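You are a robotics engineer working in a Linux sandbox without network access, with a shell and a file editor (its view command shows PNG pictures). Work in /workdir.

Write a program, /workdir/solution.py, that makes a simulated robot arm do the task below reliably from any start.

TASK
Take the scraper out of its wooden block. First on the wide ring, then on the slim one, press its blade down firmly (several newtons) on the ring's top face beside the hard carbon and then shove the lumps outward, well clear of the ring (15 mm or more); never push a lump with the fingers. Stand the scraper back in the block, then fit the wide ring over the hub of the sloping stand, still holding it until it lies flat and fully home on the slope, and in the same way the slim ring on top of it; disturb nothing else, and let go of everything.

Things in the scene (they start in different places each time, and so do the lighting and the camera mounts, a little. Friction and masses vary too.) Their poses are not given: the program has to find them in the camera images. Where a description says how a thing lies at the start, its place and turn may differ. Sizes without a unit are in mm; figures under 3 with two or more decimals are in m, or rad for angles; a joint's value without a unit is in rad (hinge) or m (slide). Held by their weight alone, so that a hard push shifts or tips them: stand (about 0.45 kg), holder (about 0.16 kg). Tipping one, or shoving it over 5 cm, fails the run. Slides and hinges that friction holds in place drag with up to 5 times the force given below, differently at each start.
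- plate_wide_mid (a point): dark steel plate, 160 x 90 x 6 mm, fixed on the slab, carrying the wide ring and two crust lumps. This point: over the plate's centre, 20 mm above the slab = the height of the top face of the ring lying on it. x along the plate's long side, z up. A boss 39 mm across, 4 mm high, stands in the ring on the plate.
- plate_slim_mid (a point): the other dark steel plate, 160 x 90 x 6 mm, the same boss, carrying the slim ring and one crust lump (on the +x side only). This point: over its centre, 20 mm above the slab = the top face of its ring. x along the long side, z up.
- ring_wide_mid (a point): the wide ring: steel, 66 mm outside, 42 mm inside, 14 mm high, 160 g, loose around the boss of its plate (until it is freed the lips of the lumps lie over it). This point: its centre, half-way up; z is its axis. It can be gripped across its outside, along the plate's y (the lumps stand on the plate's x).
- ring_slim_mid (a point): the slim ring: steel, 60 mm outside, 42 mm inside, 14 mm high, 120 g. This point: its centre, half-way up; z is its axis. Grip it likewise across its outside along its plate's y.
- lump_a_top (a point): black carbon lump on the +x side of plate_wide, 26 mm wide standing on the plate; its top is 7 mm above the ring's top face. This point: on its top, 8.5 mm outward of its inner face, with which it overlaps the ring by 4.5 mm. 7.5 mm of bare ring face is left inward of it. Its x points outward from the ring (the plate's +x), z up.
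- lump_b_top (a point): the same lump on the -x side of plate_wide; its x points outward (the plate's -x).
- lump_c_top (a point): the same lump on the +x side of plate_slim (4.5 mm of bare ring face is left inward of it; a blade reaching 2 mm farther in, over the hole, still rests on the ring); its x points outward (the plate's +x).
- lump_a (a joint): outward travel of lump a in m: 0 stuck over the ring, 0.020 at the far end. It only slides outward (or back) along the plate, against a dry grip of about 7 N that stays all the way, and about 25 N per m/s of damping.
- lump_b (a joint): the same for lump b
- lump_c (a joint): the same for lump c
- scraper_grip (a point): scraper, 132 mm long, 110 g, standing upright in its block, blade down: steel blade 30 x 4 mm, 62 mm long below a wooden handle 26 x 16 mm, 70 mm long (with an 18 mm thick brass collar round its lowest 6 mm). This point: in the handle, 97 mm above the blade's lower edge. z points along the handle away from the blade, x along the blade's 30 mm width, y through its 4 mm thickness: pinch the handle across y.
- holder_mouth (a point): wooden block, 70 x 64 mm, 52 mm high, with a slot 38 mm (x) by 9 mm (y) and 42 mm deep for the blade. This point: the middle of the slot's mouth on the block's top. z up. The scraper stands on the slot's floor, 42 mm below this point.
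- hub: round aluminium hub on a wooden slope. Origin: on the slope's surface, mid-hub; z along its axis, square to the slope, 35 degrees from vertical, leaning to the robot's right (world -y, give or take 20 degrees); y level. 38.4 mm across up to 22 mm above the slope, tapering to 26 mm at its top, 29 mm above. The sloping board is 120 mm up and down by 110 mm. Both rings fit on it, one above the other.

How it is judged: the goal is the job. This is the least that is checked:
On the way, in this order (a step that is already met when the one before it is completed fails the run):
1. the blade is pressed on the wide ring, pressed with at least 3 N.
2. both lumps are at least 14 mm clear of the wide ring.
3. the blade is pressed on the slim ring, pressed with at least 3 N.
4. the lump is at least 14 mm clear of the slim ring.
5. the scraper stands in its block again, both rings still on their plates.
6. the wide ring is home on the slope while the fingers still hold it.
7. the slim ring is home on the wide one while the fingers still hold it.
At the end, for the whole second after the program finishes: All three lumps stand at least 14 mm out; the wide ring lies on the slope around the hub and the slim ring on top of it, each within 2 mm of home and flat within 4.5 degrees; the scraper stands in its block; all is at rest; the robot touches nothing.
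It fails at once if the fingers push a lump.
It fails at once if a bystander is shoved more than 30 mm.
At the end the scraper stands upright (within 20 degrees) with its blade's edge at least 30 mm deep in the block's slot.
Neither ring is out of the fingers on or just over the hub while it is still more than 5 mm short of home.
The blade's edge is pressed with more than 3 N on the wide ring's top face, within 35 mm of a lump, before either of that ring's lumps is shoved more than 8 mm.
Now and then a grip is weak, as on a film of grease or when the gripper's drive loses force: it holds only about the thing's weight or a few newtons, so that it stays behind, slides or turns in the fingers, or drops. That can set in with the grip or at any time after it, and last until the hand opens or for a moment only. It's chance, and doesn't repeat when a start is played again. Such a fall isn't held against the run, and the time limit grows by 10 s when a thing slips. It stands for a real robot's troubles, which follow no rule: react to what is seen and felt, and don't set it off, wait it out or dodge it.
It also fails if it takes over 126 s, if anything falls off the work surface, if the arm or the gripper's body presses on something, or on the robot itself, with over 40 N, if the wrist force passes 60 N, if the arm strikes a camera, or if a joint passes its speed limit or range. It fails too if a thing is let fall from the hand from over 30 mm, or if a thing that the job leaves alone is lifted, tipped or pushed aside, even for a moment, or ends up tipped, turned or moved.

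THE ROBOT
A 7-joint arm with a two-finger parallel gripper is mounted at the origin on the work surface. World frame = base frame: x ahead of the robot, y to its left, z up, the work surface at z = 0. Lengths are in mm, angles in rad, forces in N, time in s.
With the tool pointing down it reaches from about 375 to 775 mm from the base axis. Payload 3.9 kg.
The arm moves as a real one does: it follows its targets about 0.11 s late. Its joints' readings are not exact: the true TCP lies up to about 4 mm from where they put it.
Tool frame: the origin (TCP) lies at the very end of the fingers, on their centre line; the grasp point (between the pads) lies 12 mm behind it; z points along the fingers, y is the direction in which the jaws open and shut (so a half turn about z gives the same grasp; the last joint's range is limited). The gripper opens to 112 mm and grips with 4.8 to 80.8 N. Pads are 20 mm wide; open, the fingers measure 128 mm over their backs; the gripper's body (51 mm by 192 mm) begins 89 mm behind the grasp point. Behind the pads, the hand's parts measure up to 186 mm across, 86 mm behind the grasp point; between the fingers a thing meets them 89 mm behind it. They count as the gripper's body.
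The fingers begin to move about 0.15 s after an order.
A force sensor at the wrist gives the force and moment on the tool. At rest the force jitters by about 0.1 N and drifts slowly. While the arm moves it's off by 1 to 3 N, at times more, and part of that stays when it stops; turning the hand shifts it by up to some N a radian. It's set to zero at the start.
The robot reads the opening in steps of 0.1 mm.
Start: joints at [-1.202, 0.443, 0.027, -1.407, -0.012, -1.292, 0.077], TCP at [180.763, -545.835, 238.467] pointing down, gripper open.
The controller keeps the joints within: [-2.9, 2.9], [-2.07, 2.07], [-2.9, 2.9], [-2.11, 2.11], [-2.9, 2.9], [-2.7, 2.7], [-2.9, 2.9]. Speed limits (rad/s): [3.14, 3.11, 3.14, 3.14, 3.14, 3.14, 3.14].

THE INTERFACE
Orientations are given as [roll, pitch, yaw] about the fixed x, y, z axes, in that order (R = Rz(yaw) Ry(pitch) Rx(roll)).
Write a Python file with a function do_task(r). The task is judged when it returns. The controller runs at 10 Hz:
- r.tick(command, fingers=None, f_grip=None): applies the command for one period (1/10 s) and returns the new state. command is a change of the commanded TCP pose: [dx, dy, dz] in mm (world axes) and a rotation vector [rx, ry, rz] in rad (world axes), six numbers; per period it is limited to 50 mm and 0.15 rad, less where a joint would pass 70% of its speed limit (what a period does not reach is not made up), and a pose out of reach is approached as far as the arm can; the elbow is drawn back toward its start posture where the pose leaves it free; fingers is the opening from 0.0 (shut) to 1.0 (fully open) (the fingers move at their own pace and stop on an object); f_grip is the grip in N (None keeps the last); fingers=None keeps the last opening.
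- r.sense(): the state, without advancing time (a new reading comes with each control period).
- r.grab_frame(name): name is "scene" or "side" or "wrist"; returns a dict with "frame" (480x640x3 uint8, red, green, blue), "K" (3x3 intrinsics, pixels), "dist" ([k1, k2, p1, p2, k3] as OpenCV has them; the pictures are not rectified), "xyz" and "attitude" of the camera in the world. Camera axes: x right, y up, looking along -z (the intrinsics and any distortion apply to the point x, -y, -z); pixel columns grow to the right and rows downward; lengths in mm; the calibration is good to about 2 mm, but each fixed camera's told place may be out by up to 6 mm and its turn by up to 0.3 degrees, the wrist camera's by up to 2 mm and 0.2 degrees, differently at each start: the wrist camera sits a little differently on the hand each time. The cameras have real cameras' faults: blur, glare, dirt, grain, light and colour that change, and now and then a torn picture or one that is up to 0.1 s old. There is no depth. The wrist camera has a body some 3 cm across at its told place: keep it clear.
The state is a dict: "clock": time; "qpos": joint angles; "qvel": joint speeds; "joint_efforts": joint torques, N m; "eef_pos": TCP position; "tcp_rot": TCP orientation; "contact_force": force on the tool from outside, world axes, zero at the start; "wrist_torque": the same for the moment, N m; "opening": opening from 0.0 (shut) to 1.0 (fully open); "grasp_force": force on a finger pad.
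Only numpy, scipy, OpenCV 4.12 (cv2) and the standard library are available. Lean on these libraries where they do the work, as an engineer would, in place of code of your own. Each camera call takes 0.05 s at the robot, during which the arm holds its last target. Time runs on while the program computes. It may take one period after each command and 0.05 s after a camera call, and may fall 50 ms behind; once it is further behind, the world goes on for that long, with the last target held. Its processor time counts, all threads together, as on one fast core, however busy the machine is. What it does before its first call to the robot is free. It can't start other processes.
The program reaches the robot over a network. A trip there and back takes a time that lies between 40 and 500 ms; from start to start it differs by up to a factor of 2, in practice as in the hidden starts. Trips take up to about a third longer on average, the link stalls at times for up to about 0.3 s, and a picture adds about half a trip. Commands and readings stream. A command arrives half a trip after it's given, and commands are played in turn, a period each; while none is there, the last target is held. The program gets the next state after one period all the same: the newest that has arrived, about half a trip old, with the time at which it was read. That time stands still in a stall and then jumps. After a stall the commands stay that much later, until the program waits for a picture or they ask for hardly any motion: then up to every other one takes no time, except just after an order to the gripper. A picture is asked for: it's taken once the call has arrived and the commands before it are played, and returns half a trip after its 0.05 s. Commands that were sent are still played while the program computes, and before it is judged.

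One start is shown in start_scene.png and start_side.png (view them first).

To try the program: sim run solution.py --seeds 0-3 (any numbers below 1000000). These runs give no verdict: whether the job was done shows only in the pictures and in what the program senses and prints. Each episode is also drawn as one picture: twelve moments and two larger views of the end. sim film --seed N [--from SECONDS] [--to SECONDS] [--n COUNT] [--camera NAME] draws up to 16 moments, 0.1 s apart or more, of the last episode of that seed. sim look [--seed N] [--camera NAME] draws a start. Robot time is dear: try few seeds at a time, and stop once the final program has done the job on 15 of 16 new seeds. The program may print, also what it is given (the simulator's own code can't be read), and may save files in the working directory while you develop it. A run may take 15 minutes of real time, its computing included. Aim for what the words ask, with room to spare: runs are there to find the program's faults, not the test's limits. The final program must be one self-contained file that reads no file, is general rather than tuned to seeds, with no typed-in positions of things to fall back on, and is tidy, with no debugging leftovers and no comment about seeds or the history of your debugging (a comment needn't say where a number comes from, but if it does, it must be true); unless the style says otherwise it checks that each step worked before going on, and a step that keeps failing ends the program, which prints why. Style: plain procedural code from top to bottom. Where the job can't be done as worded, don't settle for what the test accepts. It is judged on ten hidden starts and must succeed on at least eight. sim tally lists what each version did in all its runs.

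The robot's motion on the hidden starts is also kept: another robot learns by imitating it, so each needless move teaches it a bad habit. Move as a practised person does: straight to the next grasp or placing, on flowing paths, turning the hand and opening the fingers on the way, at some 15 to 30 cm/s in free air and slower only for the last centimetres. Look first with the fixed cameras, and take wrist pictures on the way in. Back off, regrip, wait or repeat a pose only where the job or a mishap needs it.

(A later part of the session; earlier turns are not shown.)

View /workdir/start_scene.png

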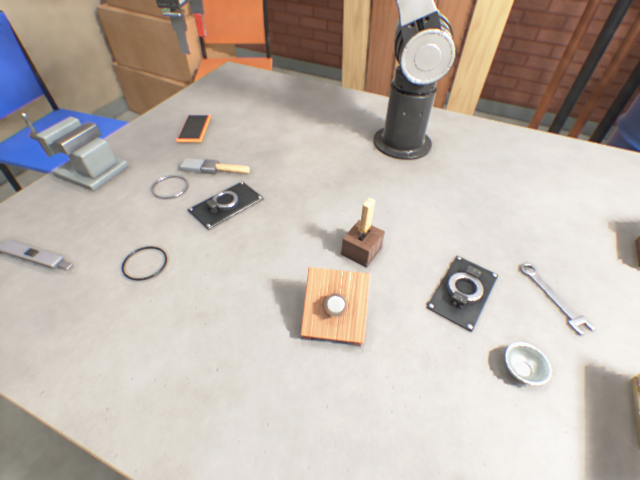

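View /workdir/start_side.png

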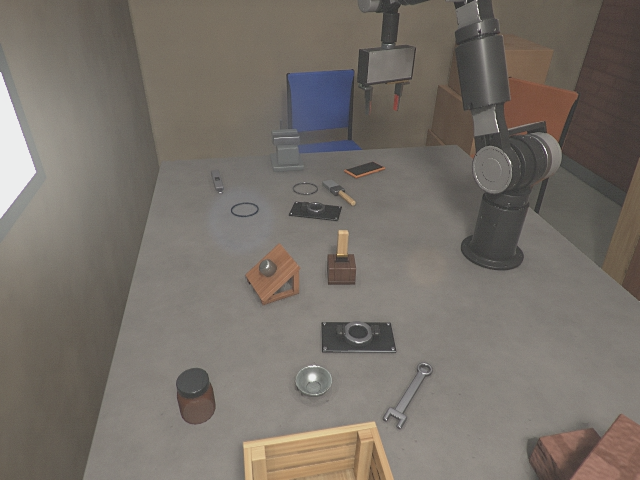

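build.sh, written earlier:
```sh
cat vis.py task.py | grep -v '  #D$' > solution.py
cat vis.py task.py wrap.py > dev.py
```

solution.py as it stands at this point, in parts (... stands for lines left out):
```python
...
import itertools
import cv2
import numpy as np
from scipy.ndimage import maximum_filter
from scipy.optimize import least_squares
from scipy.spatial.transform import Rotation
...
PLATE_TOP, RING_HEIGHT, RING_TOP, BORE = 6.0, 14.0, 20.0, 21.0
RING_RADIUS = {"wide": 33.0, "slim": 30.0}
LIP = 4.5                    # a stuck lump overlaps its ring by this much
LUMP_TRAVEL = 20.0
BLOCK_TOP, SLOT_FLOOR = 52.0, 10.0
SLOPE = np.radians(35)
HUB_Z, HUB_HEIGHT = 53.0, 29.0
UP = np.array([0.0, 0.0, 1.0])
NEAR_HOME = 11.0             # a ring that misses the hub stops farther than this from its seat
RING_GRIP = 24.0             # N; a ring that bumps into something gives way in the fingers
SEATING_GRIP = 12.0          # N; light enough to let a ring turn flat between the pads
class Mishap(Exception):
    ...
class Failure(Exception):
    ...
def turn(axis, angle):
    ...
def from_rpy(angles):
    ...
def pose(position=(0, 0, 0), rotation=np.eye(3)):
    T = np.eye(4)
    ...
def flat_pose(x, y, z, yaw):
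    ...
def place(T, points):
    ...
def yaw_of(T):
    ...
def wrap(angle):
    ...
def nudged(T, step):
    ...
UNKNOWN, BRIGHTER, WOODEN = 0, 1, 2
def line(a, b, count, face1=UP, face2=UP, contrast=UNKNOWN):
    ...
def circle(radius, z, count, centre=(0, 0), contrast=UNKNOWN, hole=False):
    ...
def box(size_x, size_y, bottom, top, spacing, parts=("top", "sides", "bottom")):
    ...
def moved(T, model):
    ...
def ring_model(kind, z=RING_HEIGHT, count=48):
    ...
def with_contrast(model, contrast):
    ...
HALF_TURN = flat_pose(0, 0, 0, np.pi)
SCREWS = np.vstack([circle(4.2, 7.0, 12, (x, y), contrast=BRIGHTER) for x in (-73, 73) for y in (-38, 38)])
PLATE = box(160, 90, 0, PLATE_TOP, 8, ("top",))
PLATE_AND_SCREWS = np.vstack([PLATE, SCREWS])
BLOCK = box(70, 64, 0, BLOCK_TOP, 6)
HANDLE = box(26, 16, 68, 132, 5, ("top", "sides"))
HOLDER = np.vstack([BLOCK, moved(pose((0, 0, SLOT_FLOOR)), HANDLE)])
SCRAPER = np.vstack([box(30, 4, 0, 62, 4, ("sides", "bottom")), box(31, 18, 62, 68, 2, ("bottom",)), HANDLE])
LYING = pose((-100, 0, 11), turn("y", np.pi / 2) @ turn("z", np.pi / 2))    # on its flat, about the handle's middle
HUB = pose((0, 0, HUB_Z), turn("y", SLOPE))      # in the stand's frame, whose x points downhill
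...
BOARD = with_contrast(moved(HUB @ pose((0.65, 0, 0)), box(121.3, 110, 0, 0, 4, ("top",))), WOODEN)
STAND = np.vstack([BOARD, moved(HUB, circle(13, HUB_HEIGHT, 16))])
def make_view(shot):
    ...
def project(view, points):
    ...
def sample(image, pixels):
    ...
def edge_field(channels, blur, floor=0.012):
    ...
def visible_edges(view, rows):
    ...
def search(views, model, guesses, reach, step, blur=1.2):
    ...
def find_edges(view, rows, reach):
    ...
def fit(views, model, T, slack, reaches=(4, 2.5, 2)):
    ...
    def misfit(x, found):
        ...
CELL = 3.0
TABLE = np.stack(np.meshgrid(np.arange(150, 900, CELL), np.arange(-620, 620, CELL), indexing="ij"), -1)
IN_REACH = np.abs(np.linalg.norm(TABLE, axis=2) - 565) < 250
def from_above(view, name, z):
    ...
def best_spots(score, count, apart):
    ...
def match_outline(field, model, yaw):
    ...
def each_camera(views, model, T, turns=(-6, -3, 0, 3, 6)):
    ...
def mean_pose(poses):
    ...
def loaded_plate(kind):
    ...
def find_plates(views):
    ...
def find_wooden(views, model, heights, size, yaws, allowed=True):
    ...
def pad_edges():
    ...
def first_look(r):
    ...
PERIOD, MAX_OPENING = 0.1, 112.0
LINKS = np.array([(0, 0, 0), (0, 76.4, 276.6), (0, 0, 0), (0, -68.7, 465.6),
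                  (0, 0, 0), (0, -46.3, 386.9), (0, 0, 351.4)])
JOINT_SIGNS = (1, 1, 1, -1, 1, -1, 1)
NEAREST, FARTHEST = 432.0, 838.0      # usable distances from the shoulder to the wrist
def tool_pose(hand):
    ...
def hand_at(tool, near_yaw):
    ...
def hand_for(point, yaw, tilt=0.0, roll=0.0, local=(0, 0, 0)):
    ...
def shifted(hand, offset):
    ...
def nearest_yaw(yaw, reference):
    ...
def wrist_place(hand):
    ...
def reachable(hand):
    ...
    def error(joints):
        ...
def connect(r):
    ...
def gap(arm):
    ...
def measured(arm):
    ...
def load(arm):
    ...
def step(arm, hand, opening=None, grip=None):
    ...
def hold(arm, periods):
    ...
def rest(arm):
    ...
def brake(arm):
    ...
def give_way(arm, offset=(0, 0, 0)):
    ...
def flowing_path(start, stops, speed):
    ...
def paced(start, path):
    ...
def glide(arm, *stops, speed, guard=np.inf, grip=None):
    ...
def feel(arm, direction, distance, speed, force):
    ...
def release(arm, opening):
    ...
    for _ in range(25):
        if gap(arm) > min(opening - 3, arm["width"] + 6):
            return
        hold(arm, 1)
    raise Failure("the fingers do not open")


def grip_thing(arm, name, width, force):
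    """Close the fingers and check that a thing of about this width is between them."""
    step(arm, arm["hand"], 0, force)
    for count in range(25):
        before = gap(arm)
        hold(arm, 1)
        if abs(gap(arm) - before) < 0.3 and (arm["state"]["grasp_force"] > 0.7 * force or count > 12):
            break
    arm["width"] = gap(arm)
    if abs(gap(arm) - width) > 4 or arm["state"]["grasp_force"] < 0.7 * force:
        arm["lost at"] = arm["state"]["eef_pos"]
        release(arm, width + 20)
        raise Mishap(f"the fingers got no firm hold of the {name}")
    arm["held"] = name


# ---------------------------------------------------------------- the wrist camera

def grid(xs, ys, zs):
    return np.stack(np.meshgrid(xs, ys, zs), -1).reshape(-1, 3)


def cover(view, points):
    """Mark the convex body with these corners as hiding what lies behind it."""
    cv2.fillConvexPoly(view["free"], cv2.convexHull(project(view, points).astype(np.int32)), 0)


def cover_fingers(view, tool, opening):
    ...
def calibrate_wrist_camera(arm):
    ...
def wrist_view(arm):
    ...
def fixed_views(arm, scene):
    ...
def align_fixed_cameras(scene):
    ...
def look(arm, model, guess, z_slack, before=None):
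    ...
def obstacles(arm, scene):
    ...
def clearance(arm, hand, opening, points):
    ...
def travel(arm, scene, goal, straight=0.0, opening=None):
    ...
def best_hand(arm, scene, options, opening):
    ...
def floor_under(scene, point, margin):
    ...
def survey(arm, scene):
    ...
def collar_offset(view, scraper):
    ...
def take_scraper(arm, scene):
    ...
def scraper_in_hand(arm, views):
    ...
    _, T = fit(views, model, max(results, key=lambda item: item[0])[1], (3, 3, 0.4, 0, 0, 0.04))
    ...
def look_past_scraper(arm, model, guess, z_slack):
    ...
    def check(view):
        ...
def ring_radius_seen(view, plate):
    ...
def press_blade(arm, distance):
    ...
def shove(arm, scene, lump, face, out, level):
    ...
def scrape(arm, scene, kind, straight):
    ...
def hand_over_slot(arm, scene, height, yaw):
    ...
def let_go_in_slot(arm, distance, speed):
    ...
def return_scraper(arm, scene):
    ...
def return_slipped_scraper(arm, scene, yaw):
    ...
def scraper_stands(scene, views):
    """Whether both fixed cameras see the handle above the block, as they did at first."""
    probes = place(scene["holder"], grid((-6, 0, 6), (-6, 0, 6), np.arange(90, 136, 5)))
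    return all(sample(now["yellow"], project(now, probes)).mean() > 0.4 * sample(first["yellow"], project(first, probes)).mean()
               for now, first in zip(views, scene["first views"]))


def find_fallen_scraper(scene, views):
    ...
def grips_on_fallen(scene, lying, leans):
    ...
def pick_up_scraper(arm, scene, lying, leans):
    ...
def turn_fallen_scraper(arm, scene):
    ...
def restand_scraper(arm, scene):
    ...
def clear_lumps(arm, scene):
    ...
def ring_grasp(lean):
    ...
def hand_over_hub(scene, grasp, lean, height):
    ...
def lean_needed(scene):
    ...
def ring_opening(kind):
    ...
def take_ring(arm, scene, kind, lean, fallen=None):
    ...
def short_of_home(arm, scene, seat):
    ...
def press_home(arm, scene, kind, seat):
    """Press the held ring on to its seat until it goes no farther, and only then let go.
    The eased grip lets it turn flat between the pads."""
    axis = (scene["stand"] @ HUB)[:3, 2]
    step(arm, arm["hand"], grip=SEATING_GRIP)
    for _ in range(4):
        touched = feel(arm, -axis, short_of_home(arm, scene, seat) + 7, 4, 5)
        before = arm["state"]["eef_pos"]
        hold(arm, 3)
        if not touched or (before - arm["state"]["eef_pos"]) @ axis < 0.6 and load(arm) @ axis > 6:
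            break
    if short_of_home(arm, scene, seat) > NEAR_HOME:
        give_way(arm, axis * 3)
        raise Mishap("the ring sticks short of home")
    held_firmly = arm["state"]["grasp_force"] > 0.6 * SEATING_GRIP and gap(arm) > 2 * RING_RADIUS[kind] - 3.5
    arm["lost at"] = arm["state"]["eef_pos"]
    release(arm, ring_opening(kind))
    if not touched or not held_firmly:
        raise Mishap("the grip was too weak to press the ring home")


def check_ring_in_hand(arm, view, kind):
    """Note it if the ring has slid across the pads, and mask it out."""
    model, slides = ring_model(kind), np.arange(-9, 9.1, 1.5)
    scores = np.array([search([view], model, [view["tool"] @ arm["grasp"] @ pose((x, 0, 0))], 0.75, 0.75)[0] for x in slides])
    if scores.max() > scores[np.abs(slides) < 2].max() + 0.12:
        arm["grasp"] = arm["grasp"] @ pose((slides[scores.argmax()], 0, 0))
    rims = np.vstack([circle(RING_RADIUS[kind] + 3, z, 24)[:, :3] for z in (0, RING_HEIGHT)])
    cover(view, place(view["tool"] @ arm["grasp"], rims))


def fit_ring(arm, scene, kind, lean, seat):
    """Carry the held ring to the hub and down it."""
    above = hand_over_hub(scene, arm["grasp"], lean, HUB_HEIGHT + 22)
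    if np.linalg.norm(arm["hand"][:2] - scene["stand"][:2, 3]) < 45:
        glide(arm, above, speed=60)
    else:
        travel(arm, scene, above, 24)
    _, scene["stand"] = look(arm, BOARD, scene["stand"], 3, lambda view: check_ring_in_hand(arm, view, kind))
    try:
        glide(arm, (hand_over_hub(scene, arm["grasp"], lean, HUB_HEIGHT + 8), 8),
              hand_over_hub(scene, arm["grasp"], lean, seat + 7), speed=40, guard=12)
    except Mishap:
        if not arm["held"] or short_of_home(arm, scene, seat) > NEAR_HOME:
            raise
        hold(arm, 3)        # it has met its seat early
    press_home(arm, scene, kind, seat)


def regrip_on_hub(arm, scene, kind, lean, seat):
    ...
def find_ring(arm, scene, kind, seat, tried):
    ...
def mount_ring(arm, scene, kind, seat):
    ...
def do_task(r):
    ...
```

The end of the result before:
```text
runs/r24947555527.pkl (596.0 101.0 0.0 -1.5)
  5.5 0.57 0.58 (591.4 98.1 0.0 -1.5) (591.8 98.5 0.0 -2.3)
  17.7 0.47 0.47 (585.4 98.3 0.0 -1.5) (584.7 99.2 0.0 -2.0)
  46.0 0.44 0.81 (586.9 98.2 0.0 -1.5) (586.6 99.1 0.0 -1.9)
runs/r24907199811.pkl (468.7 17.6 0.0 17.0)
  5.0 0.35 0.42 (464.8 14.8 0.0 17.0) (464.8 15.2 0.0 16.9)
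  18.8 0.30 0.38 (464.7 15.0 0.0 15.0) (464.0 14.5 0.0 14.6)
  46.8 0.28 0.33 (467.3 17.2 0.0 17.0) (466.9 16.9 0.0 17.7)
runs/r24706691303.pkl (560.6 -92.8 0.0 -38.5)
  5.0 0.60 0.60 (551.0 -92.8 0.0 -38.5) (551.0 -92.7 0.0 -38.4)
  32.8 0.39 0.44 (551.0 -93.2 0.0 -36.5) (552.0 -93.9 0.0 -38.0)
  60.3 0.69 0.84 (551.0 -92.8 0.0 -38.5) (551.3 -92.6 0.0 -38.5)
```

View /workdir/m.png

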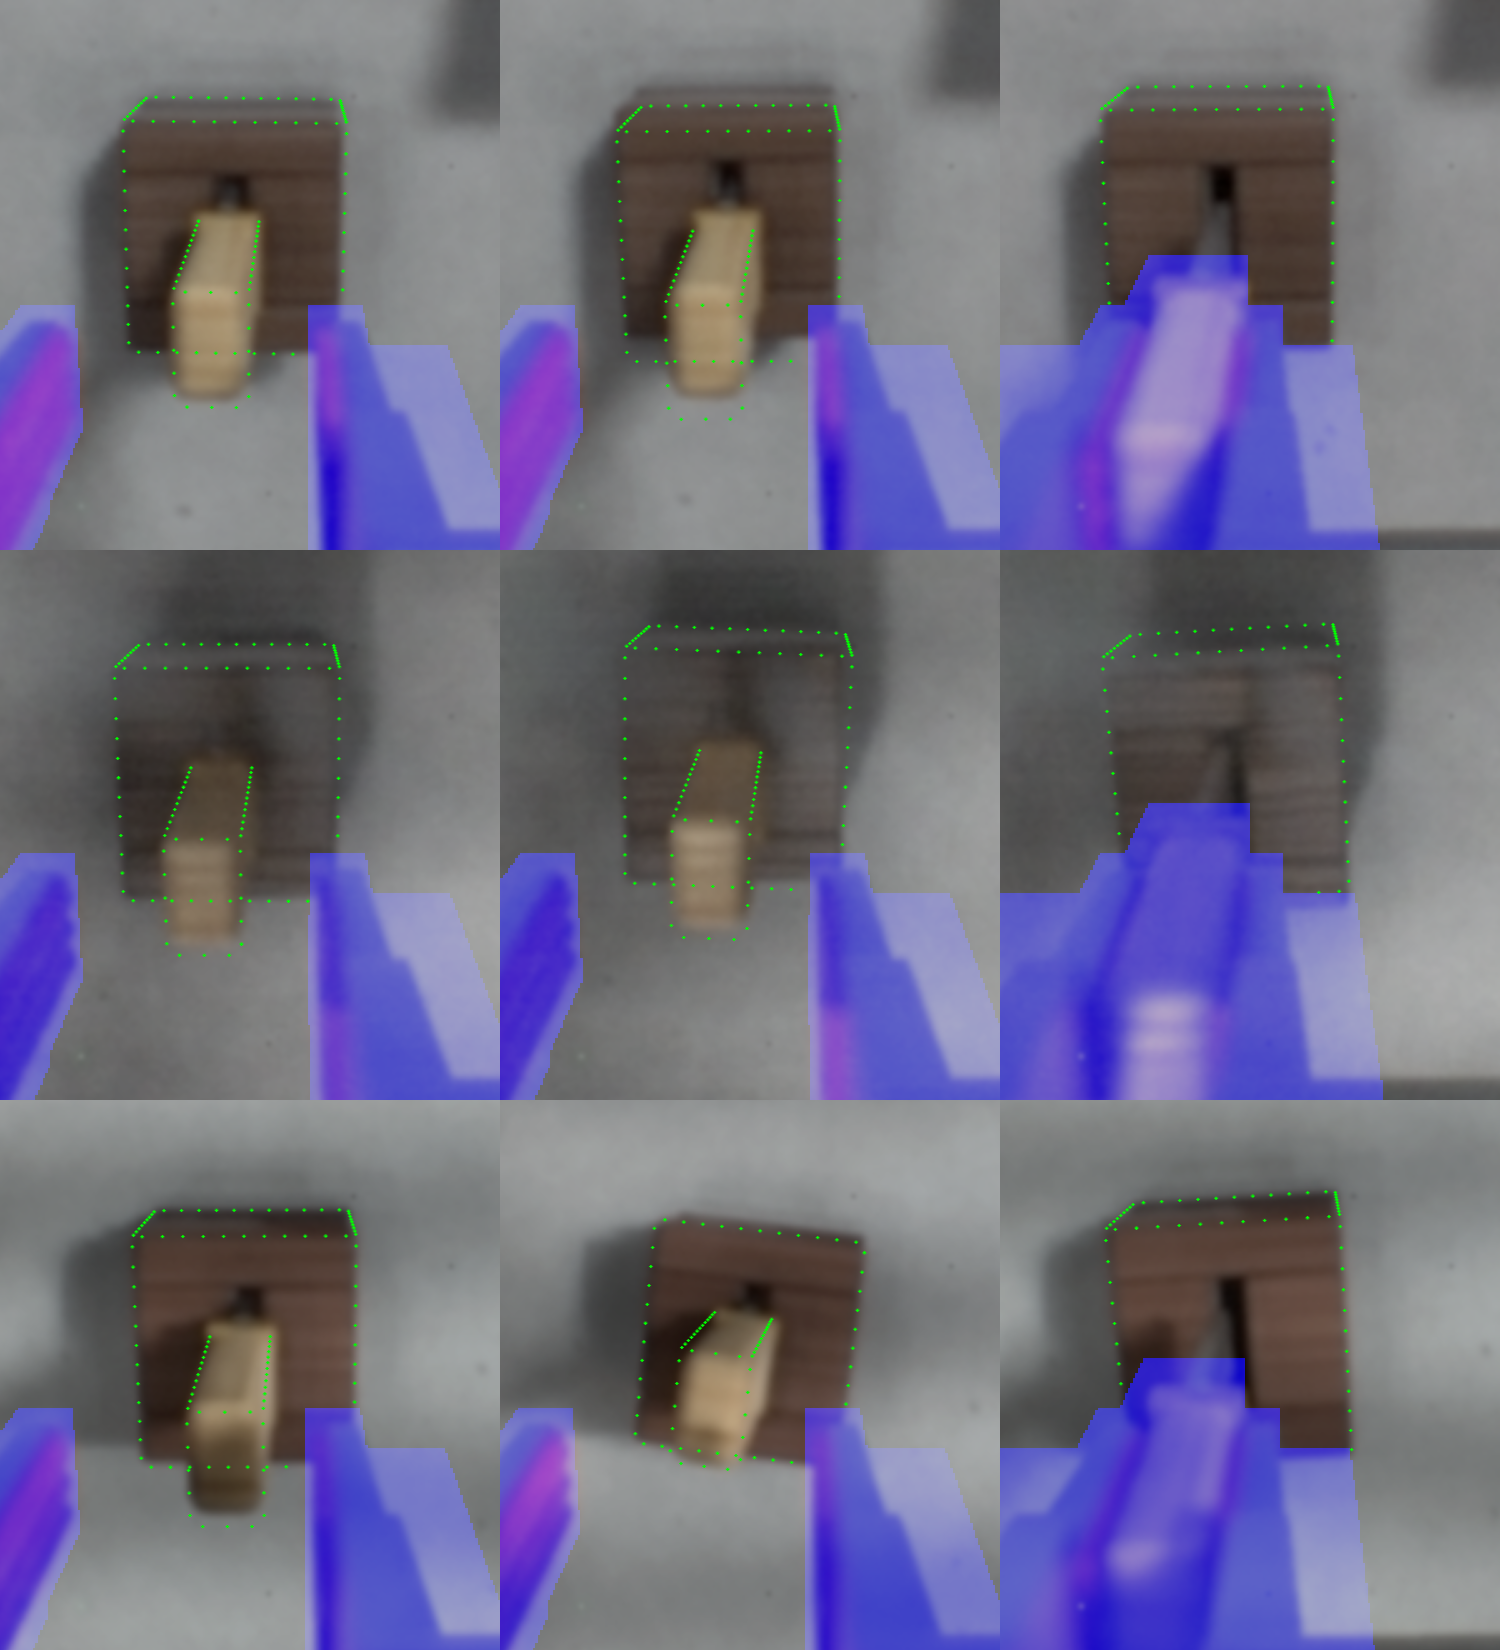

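```bash
cd /workdir && python - <<'E'
s=open('task.py').read()
def rep(a,b):
    global s
    assert a in s,a
    s=s.replace(a,b)
a=s.index('def grip_thing'); b=s.index('# ---------------------------------------------------------------- the wrist camera')
s=s[:a]+'''def grip_thing(arm, name, width, force):
    """Close the fingers and check that they hold a thing of about this width. A weak grip is taken anew."""
    for _ in range(2):
        step(arm, arm["hand"], 0, force)
        for count in range(25):
            before = gap(arm)
            hold(arm, 1)
            firm = arm["state"]["grasp_force"] > 0.7 * force
            if abs(gap(arm) - before) < 0.3 and (firm or count > 10):
                break
        print("gap %.1f force %.0f" % (gap(arm), arm["state"]["grasp_force"]), load(arm).round(1))  #D
        arm["width"] = gap(arm)
        if firm and abs(gap(arm) - width) < 4:
            arm["held"] = name
            return
        release(arm, width + 20)
        if abs(arm["width"] - width) >= 4:
            break
    arm["lost at"] = arm["state"]["eef_pos"]
    raise Mishap(f"the fingers got no firm hold of the {name}")


'''+s[b:]
rep('''    return all(sample(now["yellow"], project(now, probes)).mean() > 0.4 * sample(first["yellow"], project(first, probes)).mean()
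               for now, first in zip(views, scene["first views"]))''','''    now, first = (np.array([sample(view["yellow"], project(view, probes)).mean() for view in pair])
                  for pair in (views, scene["first views"]))
    return all(now > 0.4 * first)''')
open('task.py','w').write(s)
E
sh build.sh; awk 'length>120{print FILENAME":"NR": "$0}' solution.py
```

```text
solution.py:213:             score = score + sample(view["field", blur], shifted).reshape(len(shifts), -1) @ double.ravel() / max(keep.sum(), len(rows) / 2)
solution.py:302:     return pose(np.mean([T[:3, 3] for T in poses], 0), Rotation.from_matrix([T[:3, :3] for T in poses]).mean().as_matrix())
solution.py:907:     tools = [scene["holder"] @ pose((0, 0, height)) @ spin @ np.linalg.inv(arm["grasp"]) for spin in (np.eye(4), HALF_TURN)]
solution.py:1007:     clutter = sum(np.linalg.norm(edge_field([from_above(view, "light", 0)], 1), axis=2) for view in scene["first views"])
solution.py:1076:     return hand_for(place(scene["stand"] @ HUB, (0, 0, height)), yaw_of(scene["stand"]), SLOPE - lean, local=grasp[:3, 3])
solution.py:1153:     scores = np.array([search([view], model, [view["tool"] @ arm["grasp"] @ pose((x, 0, 0))], 0.75, 0.75)[0] for x in slides])
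solution.py:1205:     _, ring, on_hub = max(places, key=lambda item: item[0] - 0.15 * sum(np.linalg.norm(item[1][:2, 3] - p) < 25 for p in tried))
```

```bash
cd /workdir && python - <<'E'
def rep(a,b):
    global s
    assert a in s,a
    s=s.replace(a,b)
s=open('vis.py').read()
rep('''            score = score + sample(view["field", blur], shifted).reshape(len(shifts), -1) @ double.ravel() / max(keep.sum(), len(rows) / 2)''',
'''            agreement = sample(view["field", blur], shifted).reshape(len(shifts), -1) @ double.ravel()
            score = score + agreement / max(keep.sum(), len(rows) / 2)''')
rep('''    return pose(np.mean([T[:3, 3] for T in poses], 0), Rotation.from_matrix([T[:3, :3] for T in poses]).mean().as_matrix())''',
'''    rotation = Rotation.from_matrix([T[:3, :3] for T in poses]).mean()
    return pose(np.mean([T[:3, 3] for T in poses], 0), rotation.as_matrix())''')
open('vis.py','w').write(s)
s=open('task.py').read()
rep('''    tools = [scene["holder"] @ pose((0, 0, height)) @ spin @ np.linalg.inv(arm["grasp"]) for spin in (np.eye(4), HALF_TURN)]''',
'''    edge = scene["holder"] @ pose((0, 0, height))
    tools = [scraper @ np.linalg.inv(arm["grasp"]) for scraper in (edge, edge @ HALF_TURN)]''')
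rep('''    clutter = sum(np.linalg.norm(edge_field([from_above(view, "light", 0)], 1), axis=2) for view in scene["first views"])''',
'''    maps = [from_above(view, "light", 0) for view in scene["first views"]]
    clutter = sum(np.linalg.norm(edge_field([light], 1), axis=2) for light in maps)''')
rep('''    return hand_for(place(scene["stand"] @ HUB, (0, 0, height)), yaw_of(scene["stand"]), SLOPE - lean, local=grasp[:3, 3])''',
'''    point = place(scene["stand"] @ HUB, (0, 0, height))
    return hand_for(point, yaw_of(scene["stand"]), SLOPE - lean, local=grasp[:3, 3])''')
rep('''    model, slides = ring_model(kind), np.arange(-9, 9.1, 1.5)
    scores = np.array([search([view], model, [view["tool"] @ arm["grasp"] @ pose((x, 0, 0))], 0.75, 0.75)[0] for x in slides])''',
'''    model, ring, slides = ring_model(kind), view["tool"] @ arm["grasp"], np.arange(-9, 9.1, 1.5)
    scores = np.array([search([view], model, [ring @ pose((x, 0, 0))], 0.75, 0.75)[0] for x in slides])''')
rep('''    _, ring, on_hub = max(places, key=lambda item: item[0] - 0.15 * sum(np.linalg.norm(item[1][:2, 3] - p) < 25 for p in tried))''',
'''    odds = [match - 0.15 * sum(np.linalg.norm(T[:2, 3] - spot) < 25 for spot in tried) for match, T, _ in places]
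    _, ring, on_hub = places[np.argmax(odds)]''')
rep('''        hold(arm, 3)
    except Failure''','''        hold(arm, 3)
        print(f"done at {arm['state']['clock']:.0f} s")
    except Failure''')
open('task.py','w').write(s)
E
sh build.sh; grep -n "print(" solution.py; sim run solution.py --seeds 100-103
```

```text
1067:            print(f"scraper, at {arm['state']['clock']:.0f} s: {mishap}")
1237:            print(f"{kind} ring, at {arm['state']['clock']:.0f} s: {mishap}")
1253:        print(f"done at {arm['state']['clock']:.0f} s")
1255:        print(f"stopped: {failure}")
seed 100: ran (65.46 s, 0.57 s of it while the program computed)
  peaks (forces smoothed over 0.04 s; joint_speed as a share of its limit): {'wrist_N': 25.39, 'joint_speed': 0.48}
  printed:
    done at 64 s
seed 101: ran (62.86 s, 0.57 s of it while the program computed)
  peaks (forces smoothed over 0.04 s; joint_speed as a share of its limit): {'wrist_N': 21.75, 'joint_speed': 0.48}
  printed:
    done at 61 s
seed 102: ran (65.77 s, 0.56 s of it while the program computed)
  peaks (forces smoothed over 0.04 s; joint_speed as a share of its limit): {'wrist_N': 28.04, 'joint_speed': 0.45}
  printed:
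    done at 64 s
seed 103: ran (68.46 s, 0.53 s of it while the program computed)
  peaks (forces smoothed over 0.04 s; joint_speed as a share of its limit): {'wrist_N': 21.67, 'joint_speed': 0.44}
  printed:
    done at 67 s
seed 100 drawn, picture: /workdir/pics/film_45_100.png
seed 101 drawn, picture: /workdir/pics/film_45_101.png
seed 102 drawn, picture: /workdir/pics/film_45_102.png
seed 103 drawn, picture: /workdir/pics/film_45_103.png
4 run
```

```bash
cd /workdir && cat > ends.py <<'E'
import cv2,sys,glob,numpy as np,os
ims=[]
for s in sys.argv[1:]:
    f=max(glob.glob(f'pics/film_*_{s}.png'),key=os.path.getmtime);im=cv2.imread(f)[675:].copy()
    w=im[60:360,120:480]; d=im[120:400,720:1056]
    t=np.hstack([cv2.resize(w,(480,400),interpolation=cv2.INTER_CUBIC),cv2.resize(d,(480,400),interpolation=cv2.INTER_CUBIC)])
    cv2.putText(t,s,(5,25),0,.9,(0,0,255),2);ims.append(t)
if len(ims)%2: ims.append(ims[0]*0)
cv2.imwrite('m.png',np.vstack([np.hstack(ims[i:i+2]) for i in range(0,len(ims),2)]))
E
python ends.py 100 101 102 103
```

View /workdir/m.png

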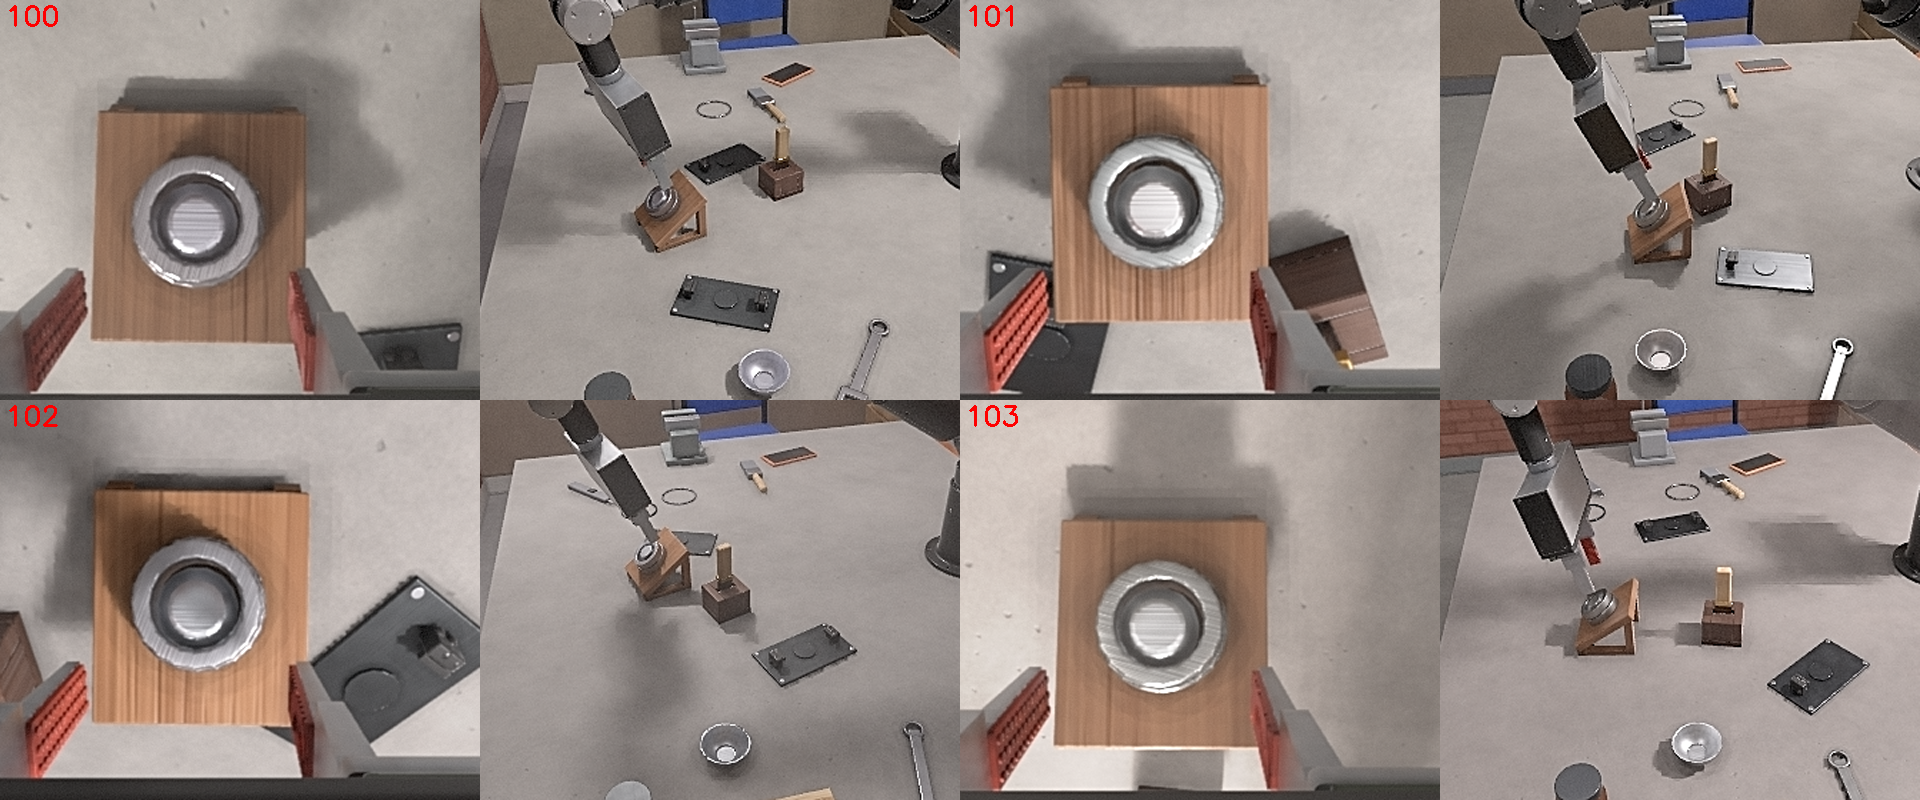

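```bash
cd /workdir && sim run solution.py --seeds 104-109 && python ends.py 104 105 106 107 108 109
```

View /workdir/m.png

```text
seed 104: ran (63.15 s, 0.66 s of it while the program computed)
  peaks (forces smoothed over 0.04 s; joint_speed as a share of its limit): {'wrist_N': 22.22, 'joint_speed': 0.55}
  printed:
    done at 62 s
seed 105: ran (64.18 s, 0.57 s of it while the program computed)
  peaks (forces smoothed over 0.04 s; joint_speed as a share of its limit): {'wrist_N': 29.37, 'joint_speed': 0.41}
  printed:
    done at 63 s
seed 106: ran (66.5 s, 0.57 s of it while the program computed)
  peaks (forces smoothed over 0.04 s; joint_speed as a share of its limit): {'wrist_N': 25.15, 'joint_speed': 0.48}
  printed:
    done at 65 s
seed 107: ran (64.17 s, 0.63 s of it while the program computed)
  peaks (forces smoothed over 0.04 s; joint_speed as a share of its limit): {'wrist_N': 23.73, 'joint_speed': 0.5}
  printed:
    done at 63 s
seed 108: ran (69.53 s, 0.57 s of it while the program computed)
  peaks (forces smoothed over 0.04 s; joint_speed as a share of its limit): {'wrist_N': 29.8, 'joint_speed': 0.49}
  printed:
    done at 68 s
seed 109: ran (64.72 s, 0.56 s of it while the program computed)
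  peaks (forces smoothed over 0.04 s; joint_speed as a share of its limit): {'wrist_N': 22.16, 'joint_speed': 0.56}
  printed:
    done at 63 s
seed 104 drawn, picture: /workdir/pics/film_51_104.png
seed 105 drawn, picture: /workdir/pics/film_51_105.png
seed 106 drawn, picture: /workdir/pics/film_51_106.png
seed 107 drawn, picture: /workdir/pics/film_51_107.png
seed 108 drawn, picture: /workdir/pics/film_51_108.png
seed 109 drawn, picture: /workdir/pics/film_51_109.png
6 run
```

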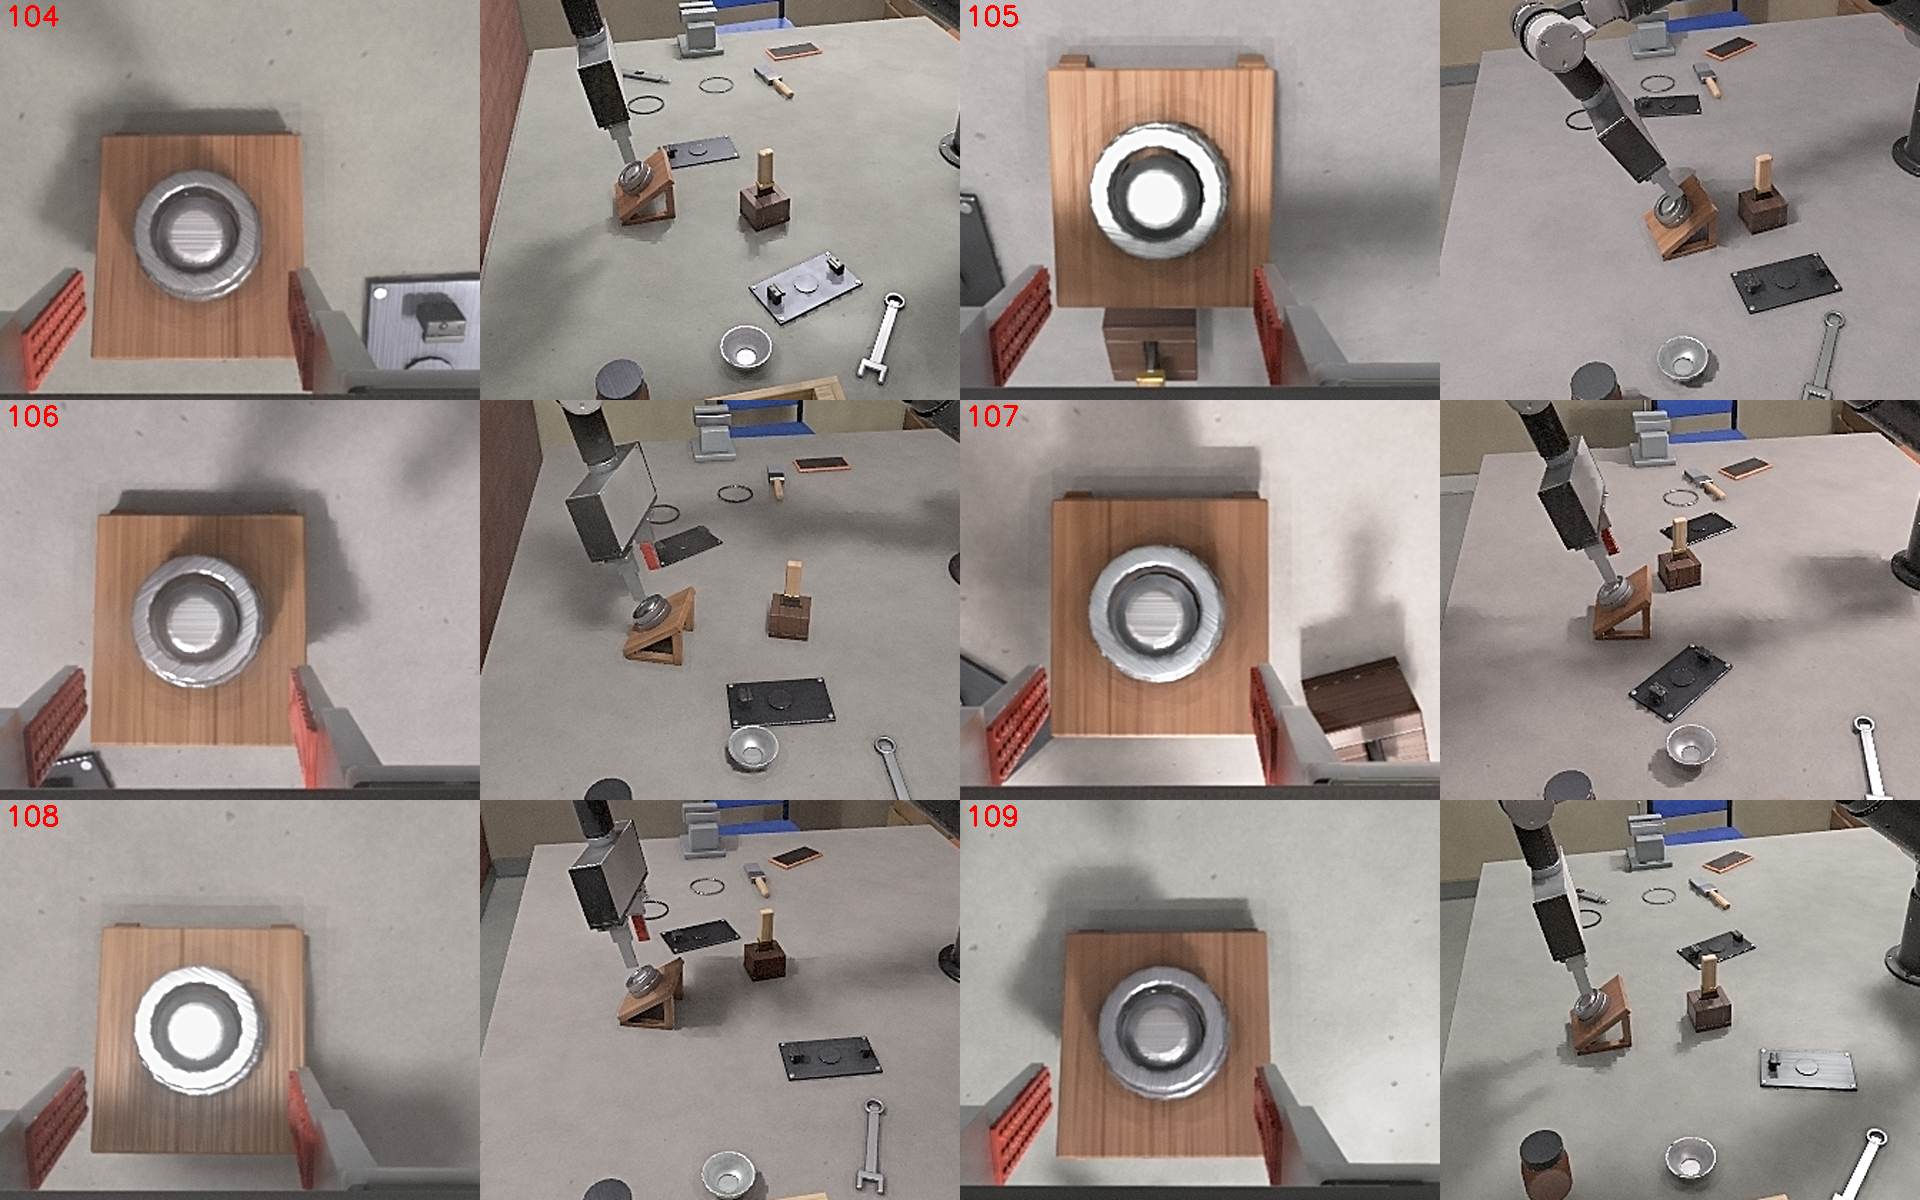

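```bash
cd /workdir && sim run solution.py --seeds 110-115 && python ends.py 110 111 112 113 114 115; sim tally | tail -8
```

View /workdir/m.png

```text
seed 110: ran (65.05 s, 0.6 s of it while the program computed)
  peaks (forces smoothed over 0.04 s; joint_speed as a share of its limit): {'wrist_N': 29.03, 'joint_speed': 0.48}
  printed:
    done at 63 s
seed 111: ran (61.14 s, 0.64 s of it while the program computed)
  peaks (forces smoothed over 0.04 s; joint_speed as a share of its limit): {'wrist_N': 19.99, 'joint_speed': 0.5}
  printed:
    done at 60 s
seed 112: ran (66.12 s, 0.6 s of it while the program computed)
  peaks (forces smoothed over 0.04 s; joint_speed as a share of its limit): {'wrist_N': 22.17, 'joint_speed': 0.46}
  printed:
    done at 65 s
seed 113: ran (65.53 s, 0.59 s of it while the program computed)
  peaks (forces smoothed over 0.04 s; joint_speed as a share of its limit): {'wrist_N': 24.02, 'joint_speed': 0.48}
  printed:
    done at 64 s
seed 114: ran (63.01 s, 0.57 s of it while the program computed)
  peaks (forces smoothed over 0.04 s; joint_speed as a share of its limit): {'wrist_N': 21.3, 'joint_speed': 0.48}
  printed:
    done at 61 s
seed 115: ran (65.7 s, 0.56 s of it while the program computed)
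  peaks (forces smoothed over 0.04 s; joint_speed as a share of its limit): {'wrist_N': 21.36, 'joint_speed': 0.49}
  printed:
    done at 64 s
seed 110 drawn, picture: /workdir/pics/film_57_110.png
seed 111 drawn, picture: /workdir/pics/film_57_111.png
seed 112 drawn, picture: /workdir/pics/film_57_112.png
seed 113 drawn, picture: /workdir/pics/film_57_113.png
seed 114 drawn, picture: /workdir/pics/film_57_114.png
seed 115 drawn, picture: /workdir/pics/film_57_115.png
6 run
version 9, dev.py: 6 runs, on seeds 6-11; peak wrist force 30 N, highest fall 0 mm, largest shift of a thing to be left alone 0 mm
version 10, dev_13.py: 1 runs, on seeds 13; peak wrist force 30 N, highest fall 0 mm, largest shift of a thing to be left alone 0 mm
version 11, dev_12.py: 1 runs, on seeds 12; peak wrist force 28 N, highest fall 0 mm, largest shift of a thing to be left alone 0 mm
version 12, dev_15.py: 1 runs, on seeds 15; peak wrist force 30 N, highest fall 3 mm, largest shift of a thing to be left alone 0 mm
version 13, dev_16.py: 1 runs, on seeds 16; peak wrist force 23 N, highest fall 37 mm, largest shift of a thing to be left alone 0 mm
version 14, dev_6.py: 1 runs, on seeds 6; peak wrist force 30 N, highest fall 0 mm, largest shift of a thing to be left alone 0 mm
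version 15, dev_14.py: 1 runs, on seeds 14; peak wrist force 30 N, highest fall 4 mm, largest shift of a thing to be left alone 0 mm
version 16, solution.py as it stands: 16 runs, on seeds 100-115; peak wrist force 30 N, highest fall 0 mm, largest shift of a thing to be left alone 0 mm
```

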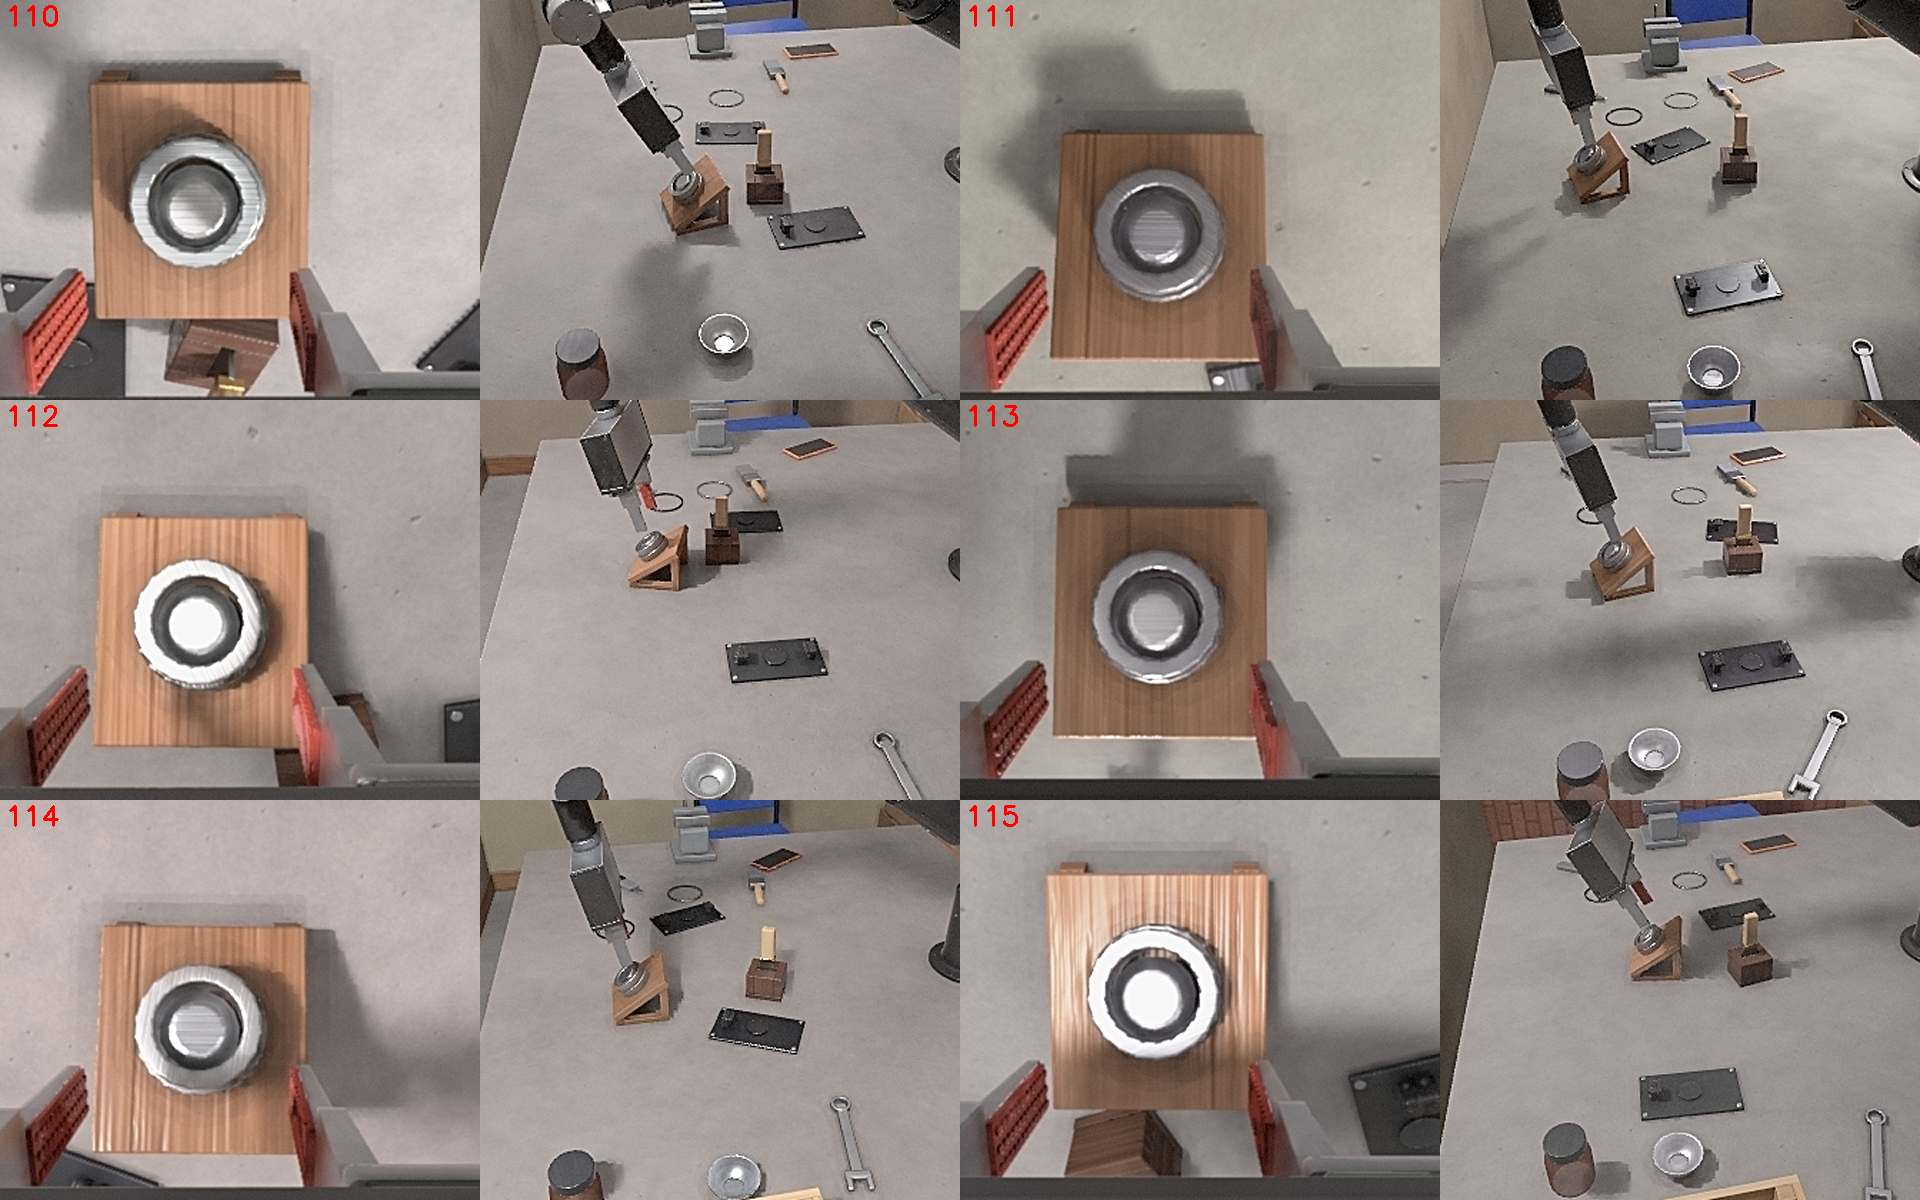

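```bash
cd /workdir && grep -nEi '#D|seed|open\(|pickle|debug|import ' solution.py; grep -n '#' solution.py | grep -v -- '-----' ; tail -18 solution.py
```

```text
9:import itertools
11:import cv2
12:import numpy as np
13:from scipy.ndimage import maximum_filter
14:from scipy.optimize import least_squares
15:from scipy.spatial.transform import Rotation
23:LIP = 4.5                    # a stuck lump overlaps its ring by this much
29:NEAR_HOME = 11.0             # a ring that misses the hub stops farther than this from its seat
30:RING_GRIP = 24.0             # N; a ring that bumps into something gives way in the fingers
31:SEATING_GRIP = 12.0          # N; light enough to let a ring turn flat between the pads
80:# A model has one row for each sample of an edge: point (3), tangent (3), the outward
81:# normals of the two faces that meet there (3 + 3), and what is known of the top face, which
82:# lies on the tangent's left, against its surroundings (1).
140:LYING = pose((-100, 0, 11), turn("y", np.pi / 2) @ turn("z", np.pi / 2))    # on its flat, about the handle's middle
141:HUB = pose((0, 0, HUB_Z), turn("y", SLOPE))      # in the stand's frame, whose x points downhill
142:# Blur makes the board's lower edge, with the shadow behind it, appear about 1.3 mm farther out.
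354:    sides = (-56.9, 56.9)        # blur and the pads' ribs widen the gap in the picture
377:# A hand pose is [x, y, z, roll, tilt, yaw]. Upright is roll = tilt = 0, and a positive tilt leans
378:# the hand about the jaws' axis toward its camera. The yaw is not wrapped: it fixes the way round.
384:NEAREST, FARTHEST = 432.0, 838.0      # usable distances from the shoulder to the wrist
633:        arm["hand"] = reached        # the controller has dropped a part of the commands
670:        if model is PLATE_AND_SCREWS:      # shadows shift a plate's outline, but not its screws
857:            # Commands show in the readings some five periods later; the arm sags under the push.
1075:    dip = 10 * np.sin(lean)        # of the pads' lower corner, which is brought nearer to the ring's middle
1179:        hold(arm, 3)        # it has met its seat early
    raise Failure(f"the {kind} ring cannot be brought home")


# ---------------------------------------------------------------- the job

def do_task(r):
    arm = connect(r)
    try:
        scene = first_look(r)
        calibrate_wrist_camera(arm)
        clear_lumps(arm, scene)
        mount_ring(arm, scene, "wide", 0.0)
        mount_ring(arm, scene, "slim", RING_HEIGHT)
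        glide(arm, shifted(arm["hand"], UP * 55), speed=180)
        hold(arm, 3)
        print(f"done at {arm['state']['clock']:.0f} s")
    except Failure as failure:
        print(f"stopped: {failure}")
```

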